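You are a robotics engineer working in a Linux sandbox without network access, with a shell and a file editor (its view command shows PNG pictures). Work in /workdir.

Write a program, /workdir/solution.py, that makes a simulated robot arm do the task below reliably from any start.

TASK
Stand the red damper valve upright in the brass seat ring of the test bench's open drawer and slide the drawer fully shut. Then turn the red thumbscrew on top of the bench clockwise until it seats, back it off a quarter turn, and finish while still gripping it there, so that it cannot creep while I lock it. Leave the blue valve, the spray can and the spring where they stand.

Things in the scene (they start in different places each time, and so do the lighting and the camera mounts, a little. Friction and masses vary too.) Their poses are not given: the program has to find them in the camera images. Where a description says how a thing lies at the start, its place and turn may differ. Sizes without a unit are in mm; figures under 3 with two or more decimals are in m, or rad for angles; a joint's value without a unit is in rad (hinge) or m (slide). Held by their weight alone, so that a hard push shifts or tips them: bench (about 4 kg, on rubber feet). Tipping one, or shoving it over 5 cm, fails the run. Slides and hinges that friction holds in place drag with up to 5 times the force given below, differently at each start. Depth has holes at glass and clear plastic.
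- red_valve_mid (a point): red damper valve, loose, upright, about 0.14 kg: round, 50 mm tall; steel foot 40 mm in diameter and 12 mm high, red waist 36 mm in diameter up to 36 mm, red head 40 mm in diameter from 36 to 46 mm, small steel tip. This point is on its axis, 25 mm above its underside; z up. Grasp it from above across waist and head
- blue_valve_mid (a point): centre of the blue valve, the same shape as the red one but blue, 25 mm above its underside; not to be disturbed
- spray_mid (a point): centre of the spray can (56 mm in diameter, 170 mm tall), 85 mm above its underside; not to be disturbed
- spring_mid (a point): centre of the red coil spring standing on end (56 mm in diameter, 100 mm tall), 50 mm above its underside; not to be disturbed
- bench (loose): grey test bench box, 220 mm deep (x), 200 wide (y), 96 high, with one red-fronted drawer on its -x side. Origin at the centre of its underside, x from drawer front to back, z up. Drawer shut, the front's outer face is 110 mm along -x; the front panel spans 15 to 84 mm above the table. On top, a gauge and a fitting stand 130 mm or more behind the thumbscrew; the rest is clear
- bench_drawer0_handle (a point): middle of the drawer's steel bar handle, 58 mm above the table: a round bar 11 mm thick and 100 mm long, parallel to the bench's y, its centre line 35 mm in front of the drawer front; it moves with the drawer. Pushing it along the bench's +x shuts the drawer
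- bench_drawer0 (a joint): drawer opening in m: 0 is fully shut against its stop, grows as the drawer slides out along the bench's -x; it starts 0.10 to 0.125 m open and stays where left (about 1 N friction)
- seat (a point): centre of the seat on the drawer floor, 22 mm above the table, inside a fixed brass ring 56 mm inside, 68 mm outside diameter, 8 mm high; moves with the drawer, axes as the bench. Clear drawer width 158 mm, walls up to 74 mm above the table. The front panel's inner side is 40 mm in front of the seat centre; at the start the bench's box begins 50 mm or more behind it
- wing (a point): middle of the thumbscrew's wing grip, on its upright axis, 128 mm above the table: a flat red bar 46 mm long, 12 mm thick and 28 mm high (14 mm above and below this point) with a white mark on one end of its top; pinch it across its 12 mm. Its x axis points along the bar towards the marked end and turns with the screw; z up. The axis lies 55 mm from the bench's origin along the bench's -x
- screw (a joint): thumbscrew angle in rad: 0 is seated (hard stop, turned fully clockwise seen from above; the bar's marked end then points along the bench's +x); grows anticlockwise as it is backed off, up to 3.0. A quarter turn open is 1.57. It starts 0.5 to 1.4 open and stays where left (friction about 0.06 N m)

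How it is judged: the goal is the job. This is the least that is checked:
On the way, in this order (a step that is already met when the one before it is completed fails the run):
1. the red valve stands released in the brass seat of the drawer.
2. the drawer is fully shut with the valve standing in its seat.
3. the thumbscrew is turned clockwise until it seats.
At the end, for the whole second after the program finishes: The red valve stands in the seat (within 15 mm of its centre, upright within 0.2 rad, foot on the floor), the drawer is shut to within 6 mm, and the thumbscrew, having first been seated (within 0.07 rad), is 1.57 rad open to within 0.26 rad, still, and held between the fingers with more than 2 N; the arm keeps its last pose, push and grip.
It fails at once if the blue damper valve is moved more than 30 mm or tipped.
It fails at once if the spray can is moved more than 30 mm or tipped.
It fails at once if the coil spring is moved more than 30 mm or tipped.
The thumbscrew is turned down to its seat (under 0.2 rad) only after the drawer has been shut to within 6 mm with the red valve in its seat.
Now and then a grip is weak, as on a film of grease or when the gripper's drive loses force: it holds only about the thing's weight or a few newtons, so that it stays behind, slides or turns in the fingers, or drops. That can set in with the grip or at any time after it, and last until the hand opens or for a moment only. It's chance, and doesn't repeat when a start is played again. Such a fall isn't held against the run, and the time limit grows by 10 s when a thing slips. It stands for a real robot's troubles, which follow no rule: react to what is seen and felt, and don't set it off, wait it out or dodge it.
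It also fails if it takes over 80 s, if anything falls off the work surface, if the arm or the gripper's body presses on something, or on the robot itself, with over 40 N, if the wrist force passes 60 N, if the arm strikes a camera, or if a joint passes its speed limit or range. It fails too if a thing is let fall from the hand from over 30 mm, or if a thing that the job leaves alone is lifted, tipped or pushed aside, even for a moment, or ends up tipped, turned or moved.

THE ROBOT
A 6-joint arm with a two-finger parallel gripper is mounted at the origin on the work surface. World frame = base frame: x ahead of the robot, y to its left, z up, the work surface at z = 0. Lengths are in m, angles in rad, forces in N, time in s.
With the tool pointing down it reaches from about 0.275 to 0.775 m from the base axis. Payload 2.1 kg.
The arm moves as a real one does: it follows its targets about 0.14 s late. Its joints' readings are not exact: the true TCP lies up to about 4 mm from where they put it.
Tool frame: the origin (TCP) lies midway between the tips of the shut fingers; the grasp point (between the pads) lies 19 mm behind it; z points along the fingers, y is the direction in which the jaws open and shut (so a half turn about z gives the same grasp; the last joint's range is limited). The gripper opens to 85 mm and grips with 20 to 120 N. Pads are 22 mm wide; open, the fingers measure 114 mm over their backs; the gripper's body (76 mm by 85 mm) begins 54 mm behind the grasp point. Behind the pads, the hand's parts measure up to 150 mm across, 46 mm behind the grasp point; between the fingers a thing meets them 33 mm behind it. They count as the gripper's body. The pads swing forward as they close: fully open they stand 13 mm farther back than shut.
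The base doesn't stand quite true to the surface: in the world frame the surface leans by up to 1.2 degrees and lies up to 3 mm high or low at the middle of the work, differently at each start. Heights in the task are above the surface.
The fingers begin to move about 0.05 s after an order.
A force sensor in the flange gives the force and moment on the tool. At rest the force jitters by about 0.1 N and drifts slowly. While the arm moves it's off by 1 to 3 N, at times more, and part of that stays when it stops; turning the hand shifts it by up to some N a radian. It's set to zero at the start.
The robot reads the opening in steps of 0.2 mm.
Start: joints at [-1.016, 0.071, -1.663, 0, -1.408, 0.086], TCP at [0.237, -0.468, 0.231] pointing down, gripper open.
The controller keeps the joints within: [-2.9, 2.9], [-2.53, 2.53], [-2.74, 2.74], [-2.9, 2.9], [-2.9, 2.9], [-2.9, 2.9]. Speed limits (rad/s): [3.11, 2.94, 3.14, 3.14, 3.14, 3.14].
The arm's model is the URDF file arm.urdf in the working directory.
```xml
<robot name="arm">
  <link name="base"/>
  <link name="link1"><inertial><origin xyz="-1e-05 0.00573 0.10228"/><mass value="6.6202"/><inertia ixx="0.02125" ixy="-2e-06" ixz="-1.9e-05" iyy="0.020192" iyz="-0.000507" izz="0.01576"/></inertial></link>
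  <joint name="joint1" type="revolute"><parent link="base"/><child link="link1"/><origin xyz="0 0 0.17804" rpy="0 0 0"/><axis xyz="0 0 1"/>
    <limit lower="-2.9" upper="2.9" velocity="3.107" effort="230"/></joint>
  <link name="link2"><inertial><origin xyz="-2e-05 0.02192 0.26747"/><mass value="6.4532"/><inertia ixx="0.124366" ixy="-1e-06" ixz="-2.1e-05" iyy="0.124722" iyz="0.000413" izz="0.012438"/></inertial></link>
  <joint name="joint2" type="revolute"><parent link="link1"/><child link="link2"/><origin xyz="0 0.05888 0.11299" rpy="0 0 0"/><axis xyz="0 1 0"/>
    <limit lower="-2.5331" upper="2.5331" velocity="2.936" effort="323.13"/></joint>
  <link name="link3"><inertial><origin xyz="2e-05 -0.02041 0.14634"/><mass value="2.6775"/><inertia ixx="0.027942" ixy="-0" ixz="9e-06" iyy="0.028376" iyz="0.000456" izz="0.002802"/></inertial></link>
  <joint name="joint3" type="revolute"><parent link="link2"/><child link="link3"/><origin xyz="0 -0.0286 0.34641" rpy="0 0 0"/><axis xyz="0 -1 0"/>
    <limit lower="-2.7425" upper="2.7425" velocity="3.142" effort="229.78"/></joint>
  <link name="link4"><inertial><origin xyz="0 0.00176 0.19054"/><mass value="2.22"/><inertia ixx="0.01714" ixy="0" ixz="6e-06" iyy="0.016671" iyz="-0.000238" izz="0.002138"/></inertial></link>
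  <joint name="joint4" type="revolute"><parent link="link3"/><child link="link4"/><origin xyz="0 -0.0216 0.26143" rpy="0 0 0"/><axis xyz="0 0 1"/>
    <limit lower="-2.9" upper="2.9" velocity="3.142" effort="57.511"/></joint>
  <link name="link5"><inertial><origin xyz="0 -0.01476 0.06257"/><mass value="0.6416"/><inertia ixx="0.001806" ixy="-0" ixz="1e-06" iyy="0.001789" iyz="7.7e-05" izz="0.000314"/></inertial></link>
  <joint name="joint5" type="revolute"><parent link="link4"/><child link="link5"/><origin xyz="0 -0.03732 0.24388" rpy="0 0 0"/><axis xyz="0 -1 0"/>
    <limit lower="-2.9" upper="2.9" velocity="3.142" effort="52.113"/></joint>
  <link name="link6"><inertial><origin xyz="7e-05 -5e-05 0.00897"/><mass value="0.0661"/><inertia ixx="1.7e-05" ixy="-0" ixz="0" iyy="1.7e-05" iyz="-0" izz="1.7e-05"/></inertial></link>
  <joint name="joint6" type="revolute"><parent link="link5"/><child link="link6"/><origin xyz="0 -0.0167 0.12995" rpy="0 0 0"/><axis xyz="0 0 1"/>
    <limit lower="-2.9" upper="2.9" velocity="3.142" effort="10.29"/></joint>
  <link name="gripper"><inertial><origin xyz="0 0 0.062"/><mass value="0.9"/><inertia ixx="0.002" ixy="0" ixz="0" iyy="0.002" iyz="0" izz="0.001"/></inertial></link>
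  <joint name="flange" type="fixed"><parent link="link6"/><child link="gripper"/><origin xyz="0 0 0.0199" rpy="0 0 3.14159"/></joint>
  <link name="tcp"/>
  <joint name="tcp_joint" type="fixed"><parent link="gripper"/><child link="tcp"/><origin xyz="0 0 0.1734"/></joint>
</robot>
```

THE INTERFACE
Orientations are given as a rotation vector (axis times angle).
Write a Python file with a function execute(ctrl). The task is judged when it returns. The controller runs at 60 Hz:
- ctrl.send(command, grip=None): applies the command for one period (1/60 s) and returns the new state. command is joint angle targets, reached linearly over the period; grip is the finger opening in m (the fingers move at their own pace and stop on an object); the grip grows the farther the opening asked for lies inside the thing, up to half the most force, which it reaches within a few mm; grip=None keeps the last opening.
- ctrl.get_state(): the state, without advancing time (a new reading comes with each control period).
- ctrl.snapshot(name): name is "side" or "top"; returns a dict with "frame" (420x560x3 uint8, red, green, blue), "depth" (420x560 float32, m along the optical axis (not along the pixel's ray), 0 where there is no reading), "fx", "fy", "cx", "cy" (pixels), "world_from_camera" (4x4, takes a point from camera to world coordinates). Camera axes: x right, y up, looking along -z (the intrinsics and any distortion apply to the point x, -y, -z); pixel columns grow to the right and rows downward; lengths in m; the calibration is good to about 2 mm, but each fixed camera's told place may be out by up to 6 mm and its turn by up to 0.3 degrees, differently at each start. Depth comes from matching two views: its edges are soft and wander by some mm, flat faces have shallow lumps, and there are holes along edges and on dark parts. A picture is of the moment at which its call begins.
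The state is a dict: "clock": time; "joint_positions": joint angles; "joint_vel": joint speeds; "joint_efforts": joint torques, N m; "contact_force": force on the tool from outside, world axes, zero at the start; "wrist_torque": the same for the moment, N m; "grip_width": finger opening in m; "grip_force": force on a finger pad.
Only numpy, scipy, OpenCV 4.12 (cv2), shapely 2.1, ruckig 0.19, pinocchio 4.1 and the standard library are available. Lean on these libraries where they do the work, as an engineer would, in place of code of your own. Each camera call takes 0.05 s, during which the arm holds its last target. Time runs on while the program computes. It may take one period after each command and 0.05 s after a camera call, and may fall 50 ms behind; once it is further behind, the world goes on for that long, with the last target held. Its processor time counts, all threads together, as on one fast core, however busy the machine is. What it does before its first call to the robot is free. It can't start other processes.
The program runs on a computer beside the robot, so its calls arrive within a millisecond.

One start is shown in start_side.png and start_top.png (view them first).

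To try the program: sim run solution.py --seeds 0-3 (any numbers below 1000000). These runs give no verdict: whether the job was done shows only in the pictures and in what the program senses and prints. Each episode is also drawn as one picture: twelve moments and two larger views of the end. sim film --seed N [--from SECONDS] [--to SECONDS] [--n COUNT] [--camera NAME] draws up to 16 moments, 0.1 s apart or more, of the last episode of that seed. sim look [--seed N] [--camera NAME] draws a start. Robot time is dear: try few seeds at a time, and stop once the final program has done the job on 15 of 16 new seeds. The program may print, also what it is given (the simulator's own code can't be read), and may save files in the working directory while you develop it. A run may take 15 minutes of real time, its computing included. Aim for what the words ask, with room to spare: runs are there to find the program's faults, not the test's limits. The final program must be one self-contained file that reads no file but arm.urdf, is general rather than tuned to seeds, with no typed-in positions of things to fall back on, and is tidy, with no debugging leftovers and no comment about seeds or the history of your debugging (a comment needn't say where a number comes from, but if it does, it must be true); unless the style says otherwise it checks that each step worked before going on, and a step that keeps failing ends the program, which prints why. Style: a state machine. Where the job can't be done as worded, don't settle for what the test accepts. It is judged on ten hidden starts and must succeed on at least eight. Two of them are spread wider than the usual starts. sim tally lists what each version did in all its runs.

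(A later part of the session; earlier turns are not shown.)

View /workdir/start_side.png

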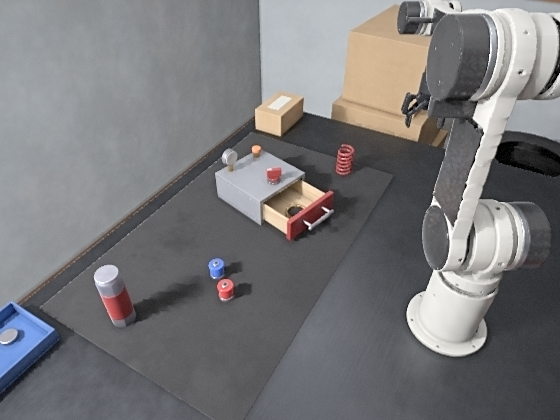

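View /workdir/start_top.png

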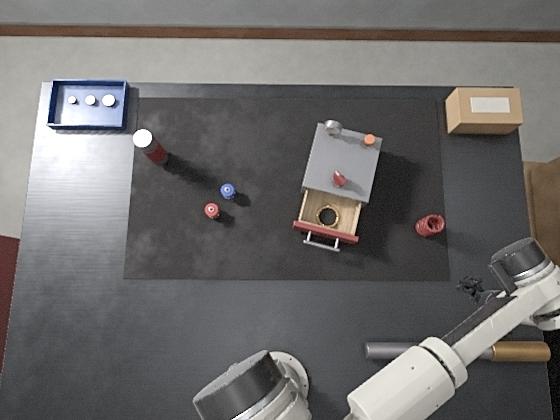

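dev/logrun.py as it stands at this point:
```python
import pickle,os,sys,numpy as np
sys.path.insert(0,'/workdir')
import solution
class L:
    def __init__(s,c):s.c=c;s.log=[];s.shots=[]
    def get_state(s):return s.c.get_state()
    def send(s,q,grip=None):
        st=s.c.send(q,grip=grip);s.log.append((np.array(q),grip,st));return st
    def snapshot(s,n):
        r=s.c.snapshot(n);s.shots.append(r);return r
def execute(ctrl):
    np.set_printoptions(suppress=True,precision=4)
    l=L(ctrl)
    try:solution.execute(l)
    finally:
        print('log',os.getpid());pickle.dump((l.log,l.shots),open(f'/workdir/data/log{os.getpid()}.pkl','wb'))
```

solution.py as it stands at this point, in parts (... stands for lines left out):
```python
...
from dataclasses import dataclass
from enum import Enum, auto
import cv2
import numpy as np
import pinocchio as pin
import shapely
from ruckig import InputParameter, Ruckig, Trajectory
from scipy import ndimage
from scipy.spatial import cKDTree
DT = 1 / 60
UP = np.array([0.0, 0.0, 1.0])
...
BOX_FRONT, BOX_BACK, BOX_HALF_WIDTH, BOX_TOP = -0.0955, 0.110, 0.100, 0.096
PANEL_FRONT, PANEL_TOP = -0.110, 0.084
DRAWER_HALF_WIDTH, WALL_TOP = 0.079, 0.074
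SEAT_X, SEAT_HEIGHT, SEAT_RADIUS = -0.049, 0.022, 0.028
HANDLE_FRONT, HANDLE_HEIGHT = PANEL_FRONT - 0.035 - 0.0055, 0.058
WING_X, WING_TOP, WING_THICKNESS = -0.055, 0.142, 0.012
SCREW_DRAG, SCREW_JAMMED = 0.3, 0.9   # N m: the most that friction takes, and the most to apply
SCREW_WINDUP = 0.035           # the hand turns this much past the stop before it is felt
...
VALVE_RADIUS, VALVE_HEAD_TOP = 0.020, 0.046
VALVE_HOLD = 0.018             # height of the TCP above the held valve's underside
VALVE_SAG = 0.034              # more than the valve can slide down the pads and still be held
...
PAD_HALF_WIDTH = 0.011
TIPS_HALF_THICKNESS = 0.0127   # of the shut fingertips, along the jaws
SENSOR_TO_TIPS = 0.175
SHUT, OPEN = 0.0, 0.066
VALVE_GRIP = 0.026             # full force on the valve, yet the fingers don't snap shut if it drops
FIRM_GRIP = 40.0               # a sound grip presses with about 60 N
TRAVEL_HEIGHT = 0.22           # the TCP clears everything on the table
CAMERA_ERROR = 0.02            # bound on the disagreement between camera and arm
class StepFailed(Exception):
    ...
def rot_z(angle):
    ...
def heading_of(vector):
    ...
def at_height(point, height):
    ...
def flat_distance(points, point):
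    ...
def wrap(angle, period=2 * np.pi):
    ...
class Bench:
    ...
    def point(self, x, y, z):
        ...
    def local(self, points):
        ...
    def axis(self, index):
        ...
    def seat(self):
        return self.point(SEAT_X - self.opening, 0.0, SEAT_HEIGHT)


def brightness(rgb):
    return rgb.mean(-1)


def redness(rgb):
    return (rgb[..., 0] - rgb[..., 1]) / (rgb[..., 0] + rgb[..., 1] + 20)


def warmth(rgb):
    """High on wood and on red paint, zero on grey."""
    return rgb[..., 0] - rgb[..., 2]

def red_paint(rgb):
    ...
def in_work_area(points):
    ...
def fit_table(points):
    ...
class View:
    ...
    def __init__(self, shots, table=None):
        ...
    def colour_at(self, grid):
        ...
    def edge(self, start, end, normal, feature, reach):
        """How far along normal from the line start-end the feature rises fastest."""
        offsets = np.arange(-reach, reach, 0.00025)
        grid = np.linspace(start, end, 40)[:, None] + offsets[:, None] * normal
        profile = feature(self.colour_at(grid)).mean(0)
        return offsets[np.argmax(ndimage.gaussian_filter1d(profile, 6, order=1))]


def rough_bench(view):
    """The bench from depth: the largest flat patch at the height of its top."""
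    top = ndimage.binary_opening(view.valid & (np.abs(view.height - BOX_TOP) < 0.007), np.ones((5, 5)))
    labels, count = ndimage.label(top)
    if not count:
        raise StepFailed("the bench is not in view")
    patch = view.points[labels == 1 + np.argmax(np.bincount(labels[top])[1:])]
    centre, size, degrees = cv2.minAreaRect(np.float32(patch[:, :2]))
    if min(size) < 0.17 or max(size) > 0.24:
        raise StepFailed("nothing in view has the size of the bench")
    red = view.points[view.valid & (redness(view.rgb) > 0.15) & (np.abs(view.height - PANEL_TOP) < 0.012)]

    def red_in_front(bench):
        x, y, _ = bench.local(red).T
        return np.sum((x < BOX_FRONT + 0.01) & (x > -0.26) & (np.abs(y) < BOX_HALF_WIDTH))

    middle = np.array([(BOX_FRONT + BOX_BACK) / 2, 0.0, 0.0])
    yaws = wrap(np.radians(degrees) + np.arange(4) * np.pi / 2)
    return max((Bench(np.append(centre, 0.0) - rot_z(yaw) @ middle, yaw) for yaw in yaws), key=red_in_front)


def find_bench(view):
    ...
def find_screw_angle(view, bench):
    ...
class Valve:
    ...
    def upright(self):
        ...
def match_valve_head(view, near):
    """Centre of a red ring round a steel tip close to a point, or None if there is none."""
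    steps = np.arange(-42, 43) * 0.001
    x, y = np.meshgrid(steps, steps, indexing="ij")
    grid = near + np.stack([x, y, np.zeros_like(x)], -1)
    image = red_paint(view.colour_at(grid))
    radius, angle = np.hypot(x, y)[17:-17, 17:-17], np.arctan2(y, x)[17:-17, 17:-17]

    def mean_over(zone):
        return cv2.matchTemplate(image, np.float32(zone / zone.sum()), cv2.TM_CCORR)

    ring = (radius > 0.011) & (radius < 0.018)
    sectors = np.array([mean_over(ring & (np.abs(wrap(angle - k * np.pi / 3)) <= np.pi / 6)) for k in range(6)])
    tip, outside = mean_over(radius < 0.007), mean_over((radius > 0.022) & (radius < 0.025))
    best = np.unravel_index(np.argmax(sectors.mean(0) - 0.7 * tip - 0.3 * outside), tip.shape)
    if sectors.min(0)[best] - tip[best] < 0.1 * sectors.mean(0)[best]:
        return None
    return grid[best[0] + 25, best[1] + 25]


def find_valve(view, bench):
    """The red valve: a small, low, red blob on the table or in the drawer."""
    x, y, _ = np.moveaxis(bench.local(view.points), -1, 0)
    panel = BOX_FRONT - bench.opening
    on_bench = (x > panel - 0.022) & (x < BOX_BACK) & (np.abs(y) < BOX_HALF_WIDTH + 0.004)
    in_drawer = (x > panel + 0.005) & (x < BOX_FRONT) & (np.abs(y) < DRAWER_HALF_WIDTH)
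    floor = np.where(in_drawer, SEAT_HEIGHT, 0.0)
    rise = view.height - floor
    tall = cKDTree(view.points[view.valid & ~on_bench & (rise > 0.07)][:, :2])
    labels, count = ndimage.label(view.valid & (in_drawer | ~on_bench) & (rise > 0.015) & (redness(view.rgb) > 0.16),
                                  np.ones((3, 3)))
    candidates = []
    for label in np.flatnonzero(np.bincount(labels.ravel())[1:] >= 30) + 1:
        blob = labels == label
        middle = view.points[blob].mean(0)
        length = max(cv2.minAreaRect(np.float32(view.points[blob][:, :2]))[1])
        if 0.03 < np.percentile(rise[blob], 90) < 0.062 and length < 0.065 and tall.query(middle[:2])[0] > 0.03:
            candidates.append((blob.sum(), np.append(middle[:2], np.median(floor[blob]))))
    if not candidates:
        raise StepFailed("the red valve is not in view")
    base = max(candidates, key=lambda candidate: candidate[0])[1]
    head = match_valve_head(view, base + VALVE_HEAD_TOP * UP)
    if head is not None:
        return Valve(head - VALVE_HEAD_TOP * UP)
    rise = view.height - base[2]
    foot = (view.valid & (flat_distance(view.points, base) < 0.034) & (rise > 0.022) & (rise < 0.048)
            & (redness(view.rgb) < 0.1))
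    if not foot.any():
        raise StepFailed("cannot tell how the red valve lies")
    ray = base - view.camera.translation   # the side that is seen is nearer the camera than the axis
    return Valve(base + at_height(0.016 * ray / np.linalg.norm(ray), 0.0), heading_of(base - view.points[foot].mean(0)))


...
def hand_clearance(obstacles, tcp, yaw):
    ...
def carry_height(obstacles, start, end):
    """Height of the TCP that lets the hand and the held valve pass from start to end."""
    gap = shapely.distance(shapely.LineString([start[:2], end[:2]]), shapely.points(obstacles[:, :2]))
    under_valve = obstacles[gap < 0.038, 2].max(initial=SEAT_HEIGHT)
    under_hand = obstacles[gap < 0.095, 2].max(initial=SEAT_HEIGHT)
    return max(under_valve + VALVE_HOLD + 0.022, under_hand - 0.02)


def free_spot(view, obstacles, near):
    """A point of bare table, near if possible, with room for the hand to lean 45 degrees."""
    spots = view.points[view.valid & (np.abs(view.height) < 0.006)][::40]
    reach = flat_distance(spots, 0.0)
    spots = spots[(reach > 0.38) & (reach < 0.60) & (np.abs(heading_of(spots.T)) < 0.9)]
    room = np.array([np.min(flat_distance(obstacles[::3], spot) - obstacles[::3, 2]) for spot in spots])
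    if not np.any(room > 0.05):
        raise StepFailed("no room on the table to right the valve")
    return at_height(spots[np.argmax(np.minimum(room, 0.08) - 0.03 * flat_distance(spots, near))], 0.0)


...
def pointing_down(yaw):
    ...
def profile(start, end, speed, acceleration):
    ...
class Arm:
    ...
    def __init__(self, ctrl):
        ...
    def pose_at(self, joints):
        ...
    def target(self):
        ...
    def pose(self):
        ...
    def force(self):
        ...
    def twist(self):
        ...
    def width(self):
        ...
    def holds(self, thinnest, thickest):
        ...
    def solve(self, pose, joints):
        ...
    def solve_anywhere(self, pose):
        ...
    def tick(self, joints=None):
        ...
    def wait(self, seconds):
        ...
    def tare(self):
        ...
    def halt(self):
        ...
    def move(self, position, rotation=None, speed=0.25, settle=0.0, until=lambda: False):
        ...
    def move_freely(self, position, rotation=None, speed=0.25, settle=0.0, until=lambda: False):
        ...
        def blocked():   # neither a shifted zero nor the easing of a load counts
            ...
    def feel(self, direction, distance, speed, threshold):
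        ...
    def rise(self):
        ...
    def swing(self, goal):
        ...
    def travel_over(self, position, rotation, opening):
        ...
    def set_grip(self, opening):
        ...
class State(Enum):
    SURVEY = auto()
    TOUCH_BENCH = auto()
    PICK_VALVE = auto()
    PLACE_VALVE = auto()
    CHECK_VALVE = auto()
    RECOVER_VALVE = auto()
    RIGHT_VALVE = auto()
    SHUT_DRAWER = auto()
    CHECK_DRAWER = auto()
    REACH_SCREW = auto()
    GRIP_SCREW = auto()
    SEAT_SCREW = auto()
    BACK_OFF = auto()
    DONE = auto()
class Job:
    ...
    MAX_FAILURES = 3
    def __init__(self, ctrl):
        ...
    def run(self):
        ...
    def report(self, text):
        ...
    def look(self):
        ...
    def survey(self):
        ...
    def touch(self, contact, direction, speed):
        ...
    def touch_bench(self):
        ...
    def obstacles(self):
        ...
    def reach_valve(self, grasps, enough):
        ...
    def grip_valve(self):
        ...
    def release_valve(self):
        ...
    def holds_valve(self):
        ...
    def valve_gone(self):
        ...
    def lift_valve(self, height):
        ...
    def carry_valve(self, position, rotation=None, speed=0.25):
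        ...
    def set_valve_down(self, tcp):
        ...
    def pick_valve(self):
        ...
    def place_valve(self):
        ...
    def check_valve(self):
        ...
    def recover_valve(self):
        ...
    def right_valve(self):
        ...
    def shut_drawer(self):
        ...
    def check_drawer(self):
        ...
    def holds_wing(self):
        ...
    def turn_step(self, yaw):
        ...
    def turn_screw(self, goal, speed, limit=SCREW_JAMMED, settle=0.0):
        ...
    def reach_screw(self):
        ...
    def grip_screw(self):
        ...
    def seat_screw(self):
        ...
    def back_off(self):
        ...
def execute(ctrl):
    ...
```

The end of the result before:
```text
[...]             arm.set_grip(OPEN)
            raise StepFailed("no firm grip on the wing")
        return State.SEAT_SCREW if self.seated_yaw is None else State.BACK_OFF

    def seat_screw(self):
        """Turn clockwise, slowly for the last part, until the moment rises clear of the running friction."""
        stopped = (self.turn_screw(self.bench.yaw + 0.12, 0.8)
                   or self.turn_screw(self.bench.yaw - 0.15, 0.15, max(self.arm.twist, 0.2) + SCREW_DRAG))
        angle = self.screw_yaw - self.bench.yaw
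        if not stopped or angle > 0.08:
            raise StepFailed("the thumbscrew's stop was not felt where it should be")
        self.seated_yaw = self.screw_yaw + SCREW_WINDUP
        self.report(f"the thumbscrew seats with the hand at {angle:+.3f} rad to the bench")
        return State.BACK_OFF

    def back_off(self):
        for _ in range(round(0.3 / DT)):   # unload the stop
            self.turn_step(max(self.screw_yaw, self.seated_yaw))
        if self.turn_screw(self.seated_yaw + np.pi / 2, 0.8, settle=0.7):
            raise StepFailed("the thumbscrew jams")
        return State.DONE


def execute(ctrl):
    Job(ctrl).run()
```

```bash
cd /workdir; sed -i 's/tip\[best\] < 0.1 \* sectors/tip[best] < 0.05 * sectors/; s/profile = feature(self.colour_at(grid)).mean(0)/levels = feature(self.colour_at(grid)).mean(0)/; s/gaussian_filter1d(profile, 6/gaussian_filter1d(levels, 6/; s/Bench(np.append(centre, 0.0)/Bench(at_height(centre, 0.0)/' solution.py
python3 - <<'E'
import glob,pickle,numpy as np,solution as S
for f in sorted(glob.glob('data/log*')):
    log,sh=pickle.load(open(f,'rb'));V=S.View(sh[:4]);b=S.find_bench(V);r=S.rough_bench(V);v=S.find_valve(V,b)
    m=V.valid&(S.flat_distance(V.points,v.base)<.022)&(V.height>.015);R=S.redness(V.rgb)[m]
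    print(f[5:],v.upright,m.sum(),(R>.16).sum(),np.percentile(R,[25,50,75]).round(2),'dyaw %.3f'%(b.yaw-r.yaw),(1e3*b.local(r.origin)).round(1))
E
for s in $(seq 100 147); do sim look --seed $s --camera top >/dev/null; done; python3 -c "
import cv2,numpy as np
ims=[cv2.imread(f'pics/look_{s}.png')[80:310,110:470] for s in range(100,148)]
cv2.imwrite('pics/all.png',np.vstack([np.hstack(ims[i:i+6]) for i in range(0,48,6)]))"
```

View /workdir/pics/all.png

```text
log14966.pkl True 150 123 [0.17 0.2  0.22] dyaw -0.020 [ 0.  -0.2  0. ]
log14967.pkl True 152 103 [0.15 0.18 0.21] dyaw -0.013 [-1.2 -2.4  0. ]
log14969.pkl True 135 82 [0.13 0.17 0.2 ] dyaw 0.003 [-1.2  0.9  0. ]
log14971.pkl True 159 59 [0.12 0.15 0.17] dyaw 0.018 [-0.  -0.4  0. ]
log21778.pkl True 151 98 [0.14 0.18 0.21] dyaw 0.010 [-2.5 -1.7  0. ]
log21780.pkl True 151 110 [0.15 0.2  0.23] dyaw 0.010 [-1.3 -1.5  0. ]
log21781.pkl True 147 45 [0.12 0.14 0.16] dyaw 0.013 [-1.8 -0.1  0. ]
log27610.pkl True 157 118 [0.16 0.19 0.22] dyaw 0.005 [-3. -1.  0.]
log4586.pkl True 141 111 [0.17 0.2  0.22] dyaw 0.030 [-1.2  0.3  0. ]
log5722.pkl True 133 105 [0.17 0.2  0.22] dyaw -0.010 [-2.5 -0.5  0. ]
log5724.pkl True 160 104 [0.15 0.17 0.2 ] dyaw -0.008 [-2.  -0.1  0. ]
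log5726.pkl True 135 114 [0.19 0.21 0.25] dyaw 0.018 [ 0.5 -0.1  0. ]
log5731.pkl True 140 96 [0.15 0.18 0.21] dyaw 0.020 [-0.5 -1.5  0. ]
log7996.pkl True 150 121 [0.18 0.21 0.23] dyaw 0.003 [ 2.5 -1.6  0. ]
log8126.pkl True 155 126 [0.18 0.21 0.24] dyaw -0.010 [-2.  1.  0.]
log8171.pkl True 164 119 [0.16 0.19 0.22] dyaw -0.008 [-2.   0.6  0. ]
log8184.pkl True 149 64 [0.11 0.15 0.18] dyaw 0.008 [-1.5 -0.9  0. ]
[ WARN:0@0.016] global loadsave.cpp:275 findDecoder imread_('pics/look_100.png'): can't open/read file: check file path/integrity
Traceback (most recent call last):
  File "<string>", line 3, in <module>
    ims=[cv2.imread(f'pics/look_{s}.png')[80:310,110:470] for s in range(100,148)]
         ~~~~~~~~~~~~~~~~~~~~~~~~~~~~~~~~^^^^^^^^^^^^^^^^
TypeError: 'NoneType' object is not subscriptable
```

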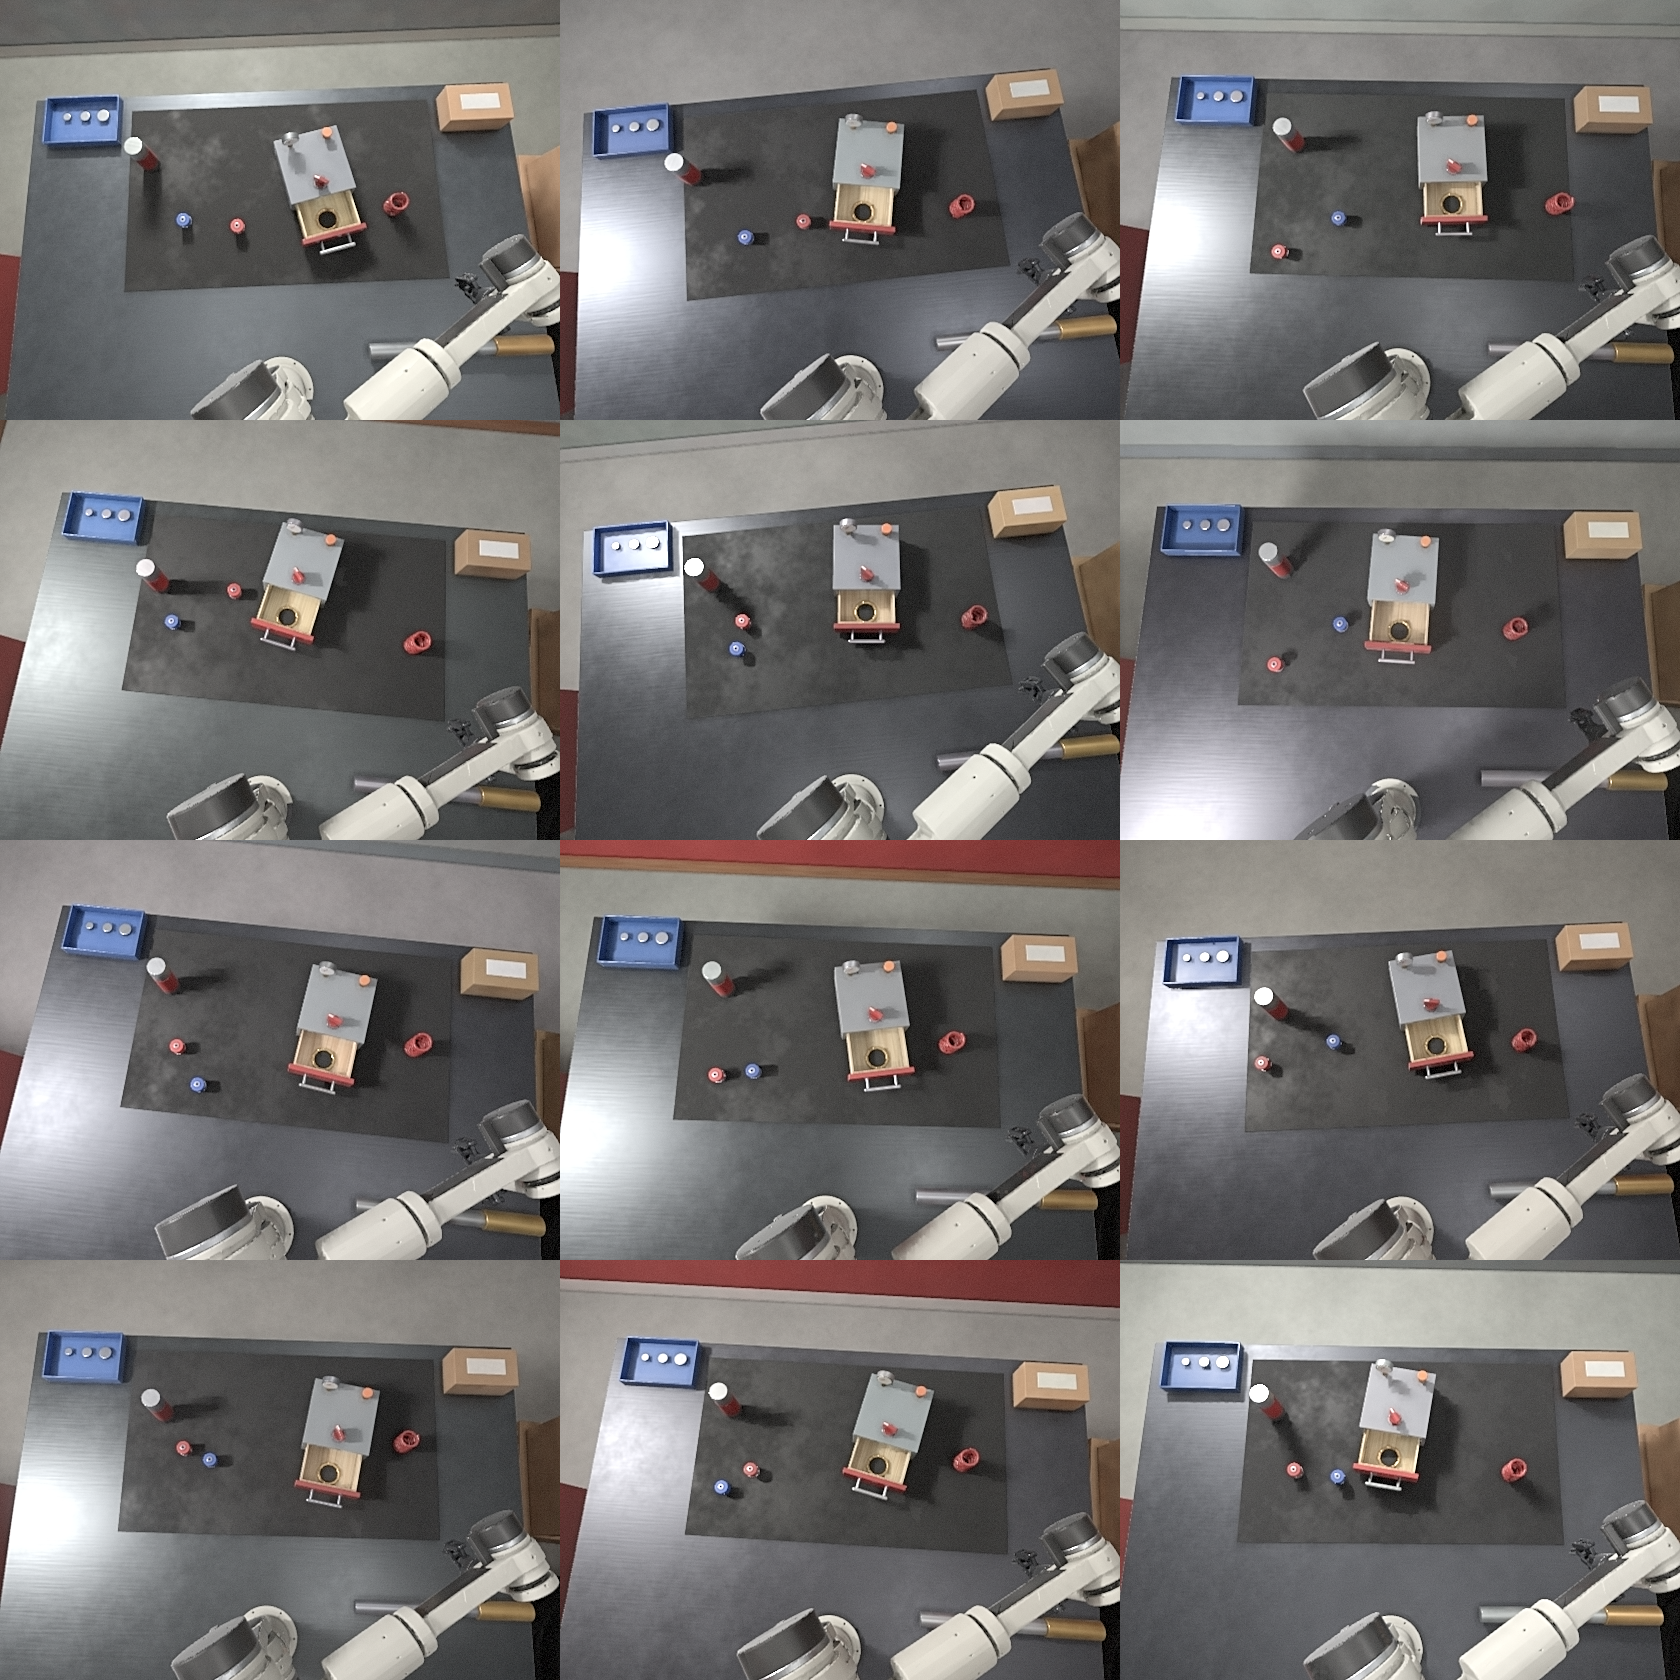

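```bash
cd /workdir; python3 - <<'E'
s=open('solution.py').read()
def R(a,b):
    global s
    assert s.count(a)==1,a
    s=s.replace(a,b)
R("""def redness(rgb):
    return (rgb[..., 0] - rgb[..., 1]) / (rgb[..., 0] + rgb[..., 1] + 20)
""","""def is_red(rgb):
    \"\"\"True on red paint, even under glare; false on wood, brass, blue and grey.\"\"\"
    red, green, blue = np.moveaxis(rgb, -1, 0)
    return red - green - np.abs(green - blue) > 0.07 * (red + green + 60)
""")
R("(redness(view.rgb) > 0.15)","is_red(view.rgb)")
R("""    labels, count = ndimage.label(view.valid & (in_drawer | ~on_bench) & (rise > 0.015) & (redness(view.rgb) > 0.16),
                                  np.ones((3, 3)))""","""    red = is_red(view.rgb)
    labels, _ = ndimage.label(view.valid & red & (in_drawer | ~on_bench) & (rise > 0.015), np.ones((3, 3)))""")
R("""    foot = (view.valid & (flat_distance(view.points, base) < 0.034) & (rise > 0.022) & (rise < 0.048)
            & (redness(view.rgb) < 0.1))""","""    foot = view.valid & ~red & (flat_distance(view.points, base) < 0.034) & (rise > 0.022) & (rise < 0.048)""")
open('solution.py','w').write(s)
E
python3 - <<'E'
import glob,pickle,numpy as np,re
src=open('solution.py').read().replace("        if 0.03 < np.percentile","        DBG.append((int(blob.sum()),round(np.percentile(rise[blob],90)*1e3),round(length*1e3),min(99,round(tall.query(middle[:2])[0]*1e3))))\n        if 0.03 < np.percentile")
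import types,sys;S=types.ModuleType('S');sys.modules['S']=S;S.DBG=[];exec(src,S.__dict__)
for f in sorted(glob.glob('data/log*')):
    log,sh=pickle.load(open(f,'rb'));V0=S.View(sh[:4])
    for k in range(0,len(sh),4):
        V=S.View(sh[k:k+4],V0.table);b=S.find_bench(V);S.DBG.clear()
        if b.opening<.01:print('   shut %.4f'%b.opening);continue
        v=S.find_valve(V,b);print(f[8:-4],k//4,v.base.round(3),v.heading and round(v.heading,2),S.DBG)
E
python3 -c "
import cv2,numpy as np,glob,os
fs=sorted(glob.glob('pics/look_*.png'),key=os.path.getmtime)[-48:]
ims=[cv2.imread(f)[80:310,110:470] for f in fs]
cv2.imwrite('pics/all.png',np.vstack([np.hstack(ims[i:i+6]) for i in range(0,48,6)]))"
```

View /workdir/pics/all.png

```text
14966 0 [0.564 0.275 0.   ] None [(253, 116, 62, 1), (427, 79, 95, 16), (179, 47, 47, 99)]
14966 1 [ 0.488 -0.058  0.   ] -2.76 [(239, 117, 64, 1), (423, 79, 93, 15), (116, 38, 37, 99)]
14966 2 [ 0.488 -0.059  0.   ] -2.6 [(245, 117, 66, 1), (423, 78, 89, 15), (110, 38, 36, 99)]
14966 3 [ 0.489 -0.059  0.   ] -2.63 [(244, 117, 65, 1), (435, 78, 91, 16), (111, 37, 37, 99)]
14967 0 [0.523 0.303 0.   ] None [(298, 117, 67, 1), (423, 77, 83, 15), (155, 46, 47, 99)]
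14967 1 [0.564 0.01  0.022] None [(291, 118, 62, 1), (149, 48, 45, 99), (427, 78, 86, 16)]
14967 2 [0.564 0.015 0.022] None [(288, 115, 63, 1), (155, 49, 48, 99), (423, 77, 82, 16)]
   shut 0.0005
14969 0 [0.506 0.28  0.   ] None [(293, 124, 64, 1), (448, 80, 83, 16), (136, 45, 51, 99)]
14969 1 [0.462 0.209 0.   ] -2.79 [(289, 122, 69, 2), (433, 80, 80, 18), (143, 35, 39, 99)]
14969 2 [0.464 0.209 0.   ] -2.63 [(286, 121, 65, 1), (428, 81, 77, 14), (142, 36, 42, 99)]
14969 3 [0.487 0.196 0.   ] None [(290, 124, 65, 1), (444, 80, 79, 15), (159, 46, 49, 99)]
14969 4 [ 0.544 -0.116  0.022] None [(286, 123, 67, 1), (437, 81, 80, 14), (151, 49, 43, 99)]
   shut 0.0000
14971 0 [0.539 0.301 0.   ] None [(165, 108, 46, 1), (439, 79, 86, 17), (161, 48, 48, 99)]
14971 1 [ 0.524 -0.008  0.022] None [(145, 103, 44, 1), (438, 79, 85, 16), (155, 48, 41, 99)]
14971 2 [ 0.524 -0.009  0.022] None [(146, 108, 44, 1), (442, 79, 83, 16), (157, 49, 42, 99)]
   shut 0.0003
21778 0 [0.433 0.364 0.   ] None [(285, 118, 64, 1), (426, 78, 86, 17), (159, 46, 53, 99)]
21778 1 [0.341 0.072 0.   ] 1.29 [(290, 118, 60, 1), (435, 78, 87, 16), (146, 36, 41, 99)]
21778 2 [0.367 0.129 0.   ] None [(287, 116, 62, 1), (431, 78, 89, 18), (165, 47, 45, 99)]
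21778 3 [ 0.56  -0.039  0.022] None [(285, 117, 59, 1), (175, 50, 45, 99), (412, 79, 88, 18)]
   shut 0.0005
21780 0 [0.412 0.415 0.   ] None [(253, 119, 54, 1), (449, 79, 81, 15), (134, 46, 43, 99)]
21780 1 [0.41  0.255 0.   ] -2.04 [(253, 118, 54, 1), (453, 79, 81, 16), (172, 38, 43, 99)]
21780 2 [0.39  0.244 0.   ] None [(253, 119, 54, 1), (457, 79, 85, 15), (179, 50, 47, 99)]
21780 3 [ 0.531 -0.085  0.022] None [(249, 117, 53, 1), (454, 79, 87, 14), (170, 48, 43, 99)]
   shut 0.0003
21781 0 [0.551 0.272 0.   ] None [(155, 113, 48, 1), (458, 79, 91, 15), (138, 47, 45, 99)]
21781 1 [0.599 0.19  0.   ] -3.07 [(146, 111, 47, 0), (152, 38, 43, 99), (464, 78, 88, 16)]
21781 2 [0.6  0.19 0.  ] -3.13 [(146, 111, 44, 1), (150, 38, 42, 99), (463, 78, 82, 15)]
21781 3 [0.6   0.191 0.   ] 3.13 [(148, 112, 46, 1), (147, 39, 40, 99), (462, 78, 89, 14)]
21781 4 [0.412 0.294 0.   ] None [(146, 109, 46, 0), (456, 78, 85, 15), (153, 46, 44, 99)]
21781 5 [0.509 0.032 0.022] None [(145, 111, 45, 0), (466, 79, 87, 16), (162, 47, 43, 99)]
   shut 0.0000
27610 0 [0.385 0.296 0.   ] None [(254, 117, 66, 1), (473, 77, 88, 16), (170, 47, 44, 99)]
27610 1 [ 0.536 -0.019  0.022] None [(261, 115, 66, 1), (185, 47, 45, 99), (462, 78, 90, 16)]
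   shut 0.0005
4586 0 [0.481 0.125 0.   ] None [(277, 116, 58, 1), (426, 78, 83, 15), (155, 47, 44, 99)]
4586 1 [ 0.486 -0.158  0.022] None [(267, 113, 58, 1), (407, 78, 84, 16), (167, 47, 45, 99)]
   shut 0.0008
5722 0 [0.506 0.094 0.   ] None [(301, 122, 60, 1), (408, 77, 87, 16), (147, 48, 48, 99)]
5722 1 [ 0.516 -0.09   0.022] None [(296, 121, 60, 1), (419, 77, 84, 14), (157, 49, 41, 99)]
   shut 0.0003
5724 0 [0.37  0.369 0.   ] None [(266, 121, 63, 1), (454, 80, 90, 17), (157, 47, 47, 99)]
5724 1 [ 0.526 -0.156  0.022] None [(266, 122, 64, 1), (470, 80, 83, 16), (173, 49, 47, 99)]
   shut 0.0005
5726 0 [0.642 0.155 0.   ] None [(298, 124, 71, 1), (167, 47, 51, 99), (458, 78, 88, 14)]
5726 1 [ 0.571 -0.021  0.022] None [(307, 125, 77, 1), (156, 51, 44, 99), (471, 78, 86, 15)]
   shut 0.0003
5731 0 [0.581 0.278 0.   ] None [(273, 115, 57, 1), (441, 80, 93, 15), (162, 48, 49, 99)]
5731 1 [ 0.564 -0.105  0.022] None [(265, 116, 56, 1), (162, 48, 45, 99), (430, 79, 91, 14)]
   shut 0.0003
7996 0 [0.418 0.352 0.   ] None [(284, 118, 67, 0), (438, 79, 76, 16), (192, 48, 52, 99)]
7996 1 [ 0.529 -0.022  0.022] None [(273, 117, 71, 1), (441, 79, 79, 15), (159, 49, 40, 99)]
   shut 0.0003
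8126 0 [0.497 0.315 0.   ] None [(315, 124, 74, 1), (476, 77, 92, 16), (175, 46, 48, 99)]
8126 1 [ 0.508 -0.132  0.022] None [(321, 123, 75, 1), (453, 76, 87, 15), (171, 48, 42, 99)]
   shut 0.0005
8171 0 [0.437 0.34  0.   ] None [(276, 123, 70, 0), (450, 78, 86, 16), (171, 48, 53, 99)]
8171 1 [ 0.502 -0.145  0.022] None [(278, 122, 72, 0), (454, 78, 84, 17), (167, 48, 44, 99)]
   shut 0.0000
8184 0 [0.516 0.411 0.   ] None [(282, 130, 58, 1), (441, 79, 88, 16), (138, 48, 47, 99)]
8184 1 [ 0.541 -0.129  0.022] None [(276, 129, 57, 1), (442, 80, 86, 17), (175, 48, 45, 99)]
   shut 0.0005
```

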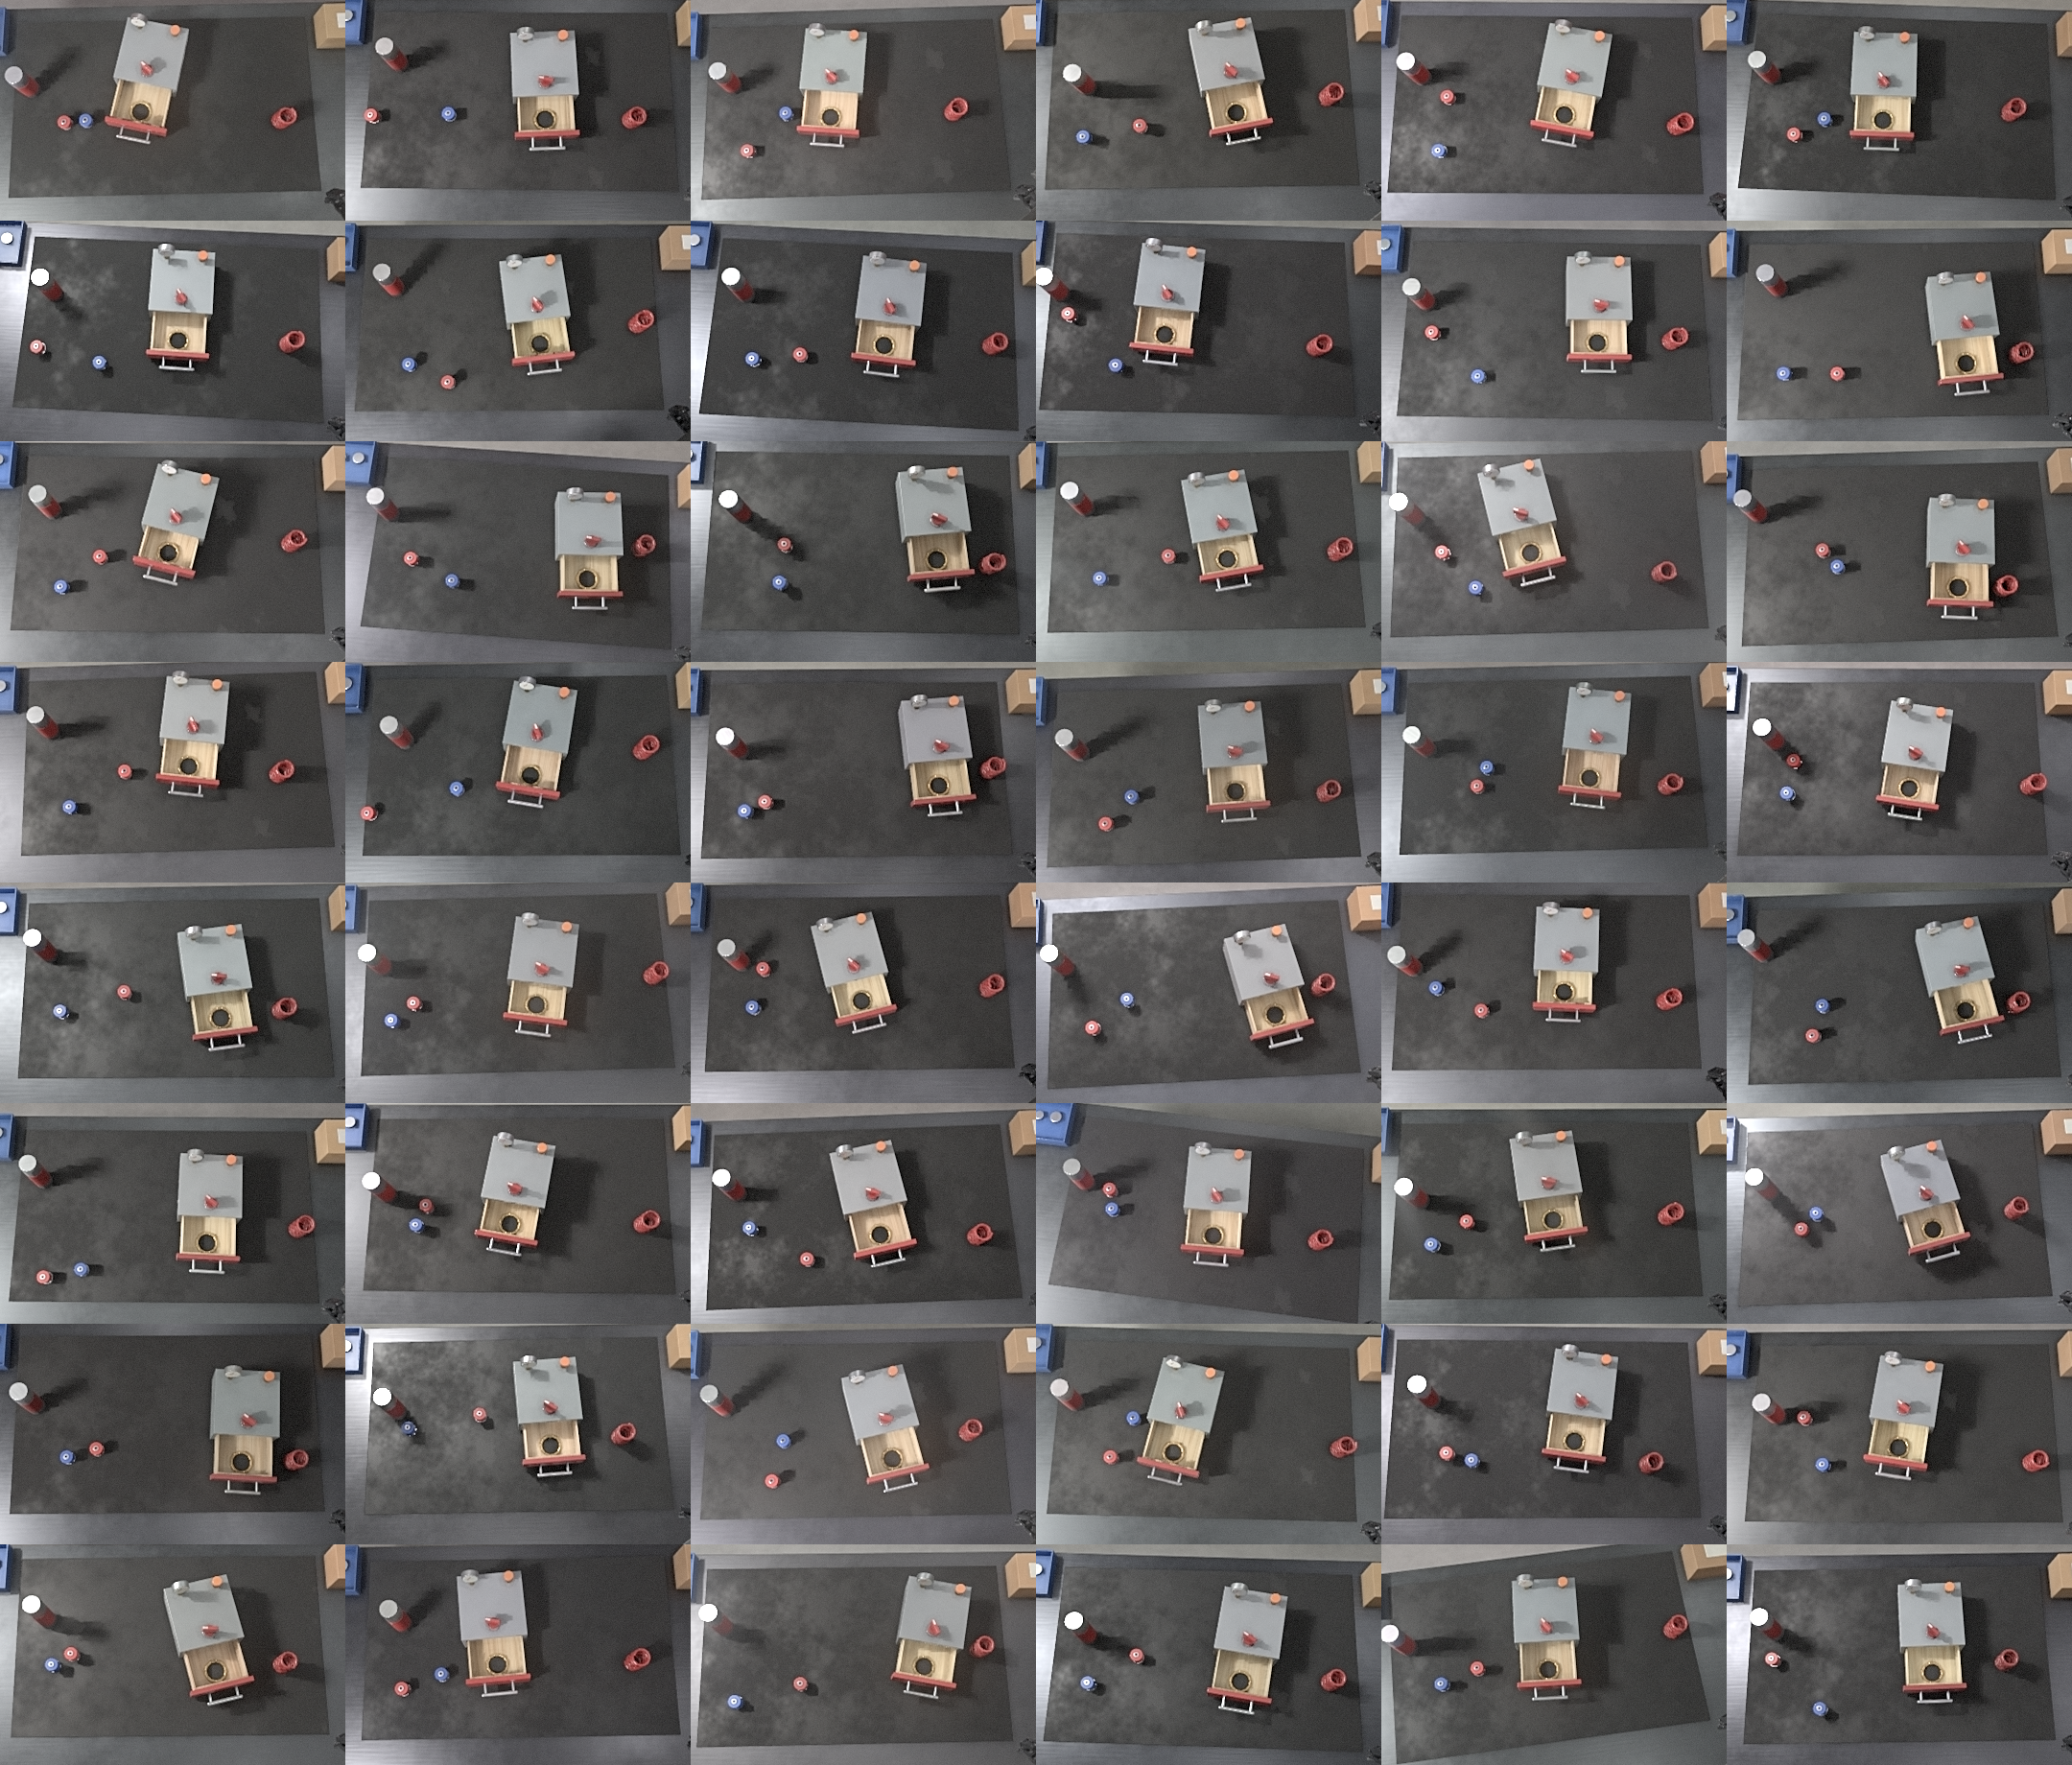

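```bash
cd /workdir; python3 - <<'E'
s=open('solution.py').read()
i=s.index("    under_valve = ");j=s.index("\n\ndef free_spot")
s=s[:i]+'''    corridors = ((0.038, VALVE_HOLD + 0.022), (0.065, 0.008), (0.095, -0.02))   # valve, fingers, hand
    return max(obstacles[gap < half_width, 2].max(initial=SEAT_HEIGHT) + above for half_width, above in corridors)
'''+s[j:]
s=s.replace("[1:] >= 30)","[1:] >= 50)")
open('solution.py','w').write(s)
E
sim run dev/logrun.py --seeds 109,114,123,133 | grep -v -E " s  [A-Z_]+$"
```

```text
seed 109: ran (43.88 s, 0.05 s of it while the program computed)
  peaks (forces smoothed over 0.04 s; joint_speed as a share of its limit): {'wrist_N': 15.5, 'joint_speed': 0.52}
  printed:
     23.5 s  the valve stands 1.7 mm from the seat's centre
     39.2 s  the thumbscrew seats with the hand at -0.014 rad to the bench
     42.5 s  Done: valve seated, drawer shut, thumbscrew held a quarter turn open
    log 31045
seed 114: ran (43.66 s, 0.14 s of it while the program computed)
  peaks (forces smoothed over 0.04 s; joint_speed as a share of its limit): {'wrist_N': 16.06, 'joint_speed': 0.5}
  printed:
     23.4 s  the valve stands 2.0 mm from the seat's centre
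     38.9 s  the thumbscrew seats with the hand at -0.012 rad to the bench
     42.3 s  Done: valve seated, drawer shut, thumbscrew held a quarter turn open
    log 31046
seed 123: ran (43.24 s, 0.06 s of it while the program computed)
  peaks (forces smoothed over 0.04 s; joint_speed as a share of its limit): {'wrist_N': 14.68, 'joint_speed': 0.51}
  printed:
     22.6 s  the valve stands 3.4 mm from the seat's centre
     38.5 s  the thumbscrew seats with the hand at -0.008 rad to the bench
     41.9 s  Done: valve seated, drawer shut, thumbscrew held a quarter turn open
    log 31047
seed 133: ran (43.43 s, 0.12 s of it while the program computed)
  peaks (forces smoothed over 0.04 s; joint_speed as a share of its limit): {'wrist_N': 17.19, 'joint_speed': 0.52}
  printed:
     23.5 s  the valve stands 3.5 mm from the seat's centre
     38.7 s  the thumbscrew seats with the hand at -0.025 rad to the bench
     42.1 s  Done: valve seated, drawer shut, thumbscrew held a quarter turn open
    log 31048
seed 109 drawn, picture: /workdir/pics/film_33_109.png
seed 114 drawn, picture: /workdir/pics/film_33_114.png
seed 123 drawn, picture: /workdir/pics/film_33_123.png
seed 133 drawn, picture: /workdir/pics/film_33_133.png
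4 run
```

```bash
cd /workdir; cat > dev/moved.py <<'E'
import sys,pickle,numpy as np,cv2
sys.path.insert(0,'.');import solution as S
rows=[]
for a in sys.argv[1:]:
    log,sh=pickle.load(open(f'data/log{a}.pkl','rb'));A=S.View(sh[:4]);B=S.View(sh[-4:],A.table);b=S.find_bench(A);v=S.find_valve(A,b)
    j=S.Job.__new__(S.Job);j.view,j.valve=A,v;o=j.obstacles()
    print(a,max(S.hand_clearance(o,v.base+.018*S.UP,t) for t in np.arange(0,3.14,.087)),S.carry_height(o,v.base,b.seat),(S.find_bench(B).origin-b.origin)*1e3)
    rows.append(cv2.resize(np.hstack([x[90:300,110:470,::-1] for x in(A.rgb,np.clip(128+(B.rgb-A.rgb)*1.5,0,255))]).astype(np.uint8),None,fx=2,fy=2))
cv2.imwrite('pics/a.png',np.vstack(rows))
E
python3 dev/moved.py 31045 31046 31047 31048
```

View /workdir/pics/a.png

```text
31045 0.0136717799009402 0.17951915658235298 [-1.43871938  0.10352487  0.        ]
31046 0.07124429547677653 0.10817538922353995 [-1.38726007 -0.06659712  0.        ]
31047 0.02108531612648494 0.1542444805811822 [-1.68696937  0.37946038  0.        ]
31048 0.008295488879399002 0.17977511528002277 [-1.30774812  0.0274582   0.        ]
```

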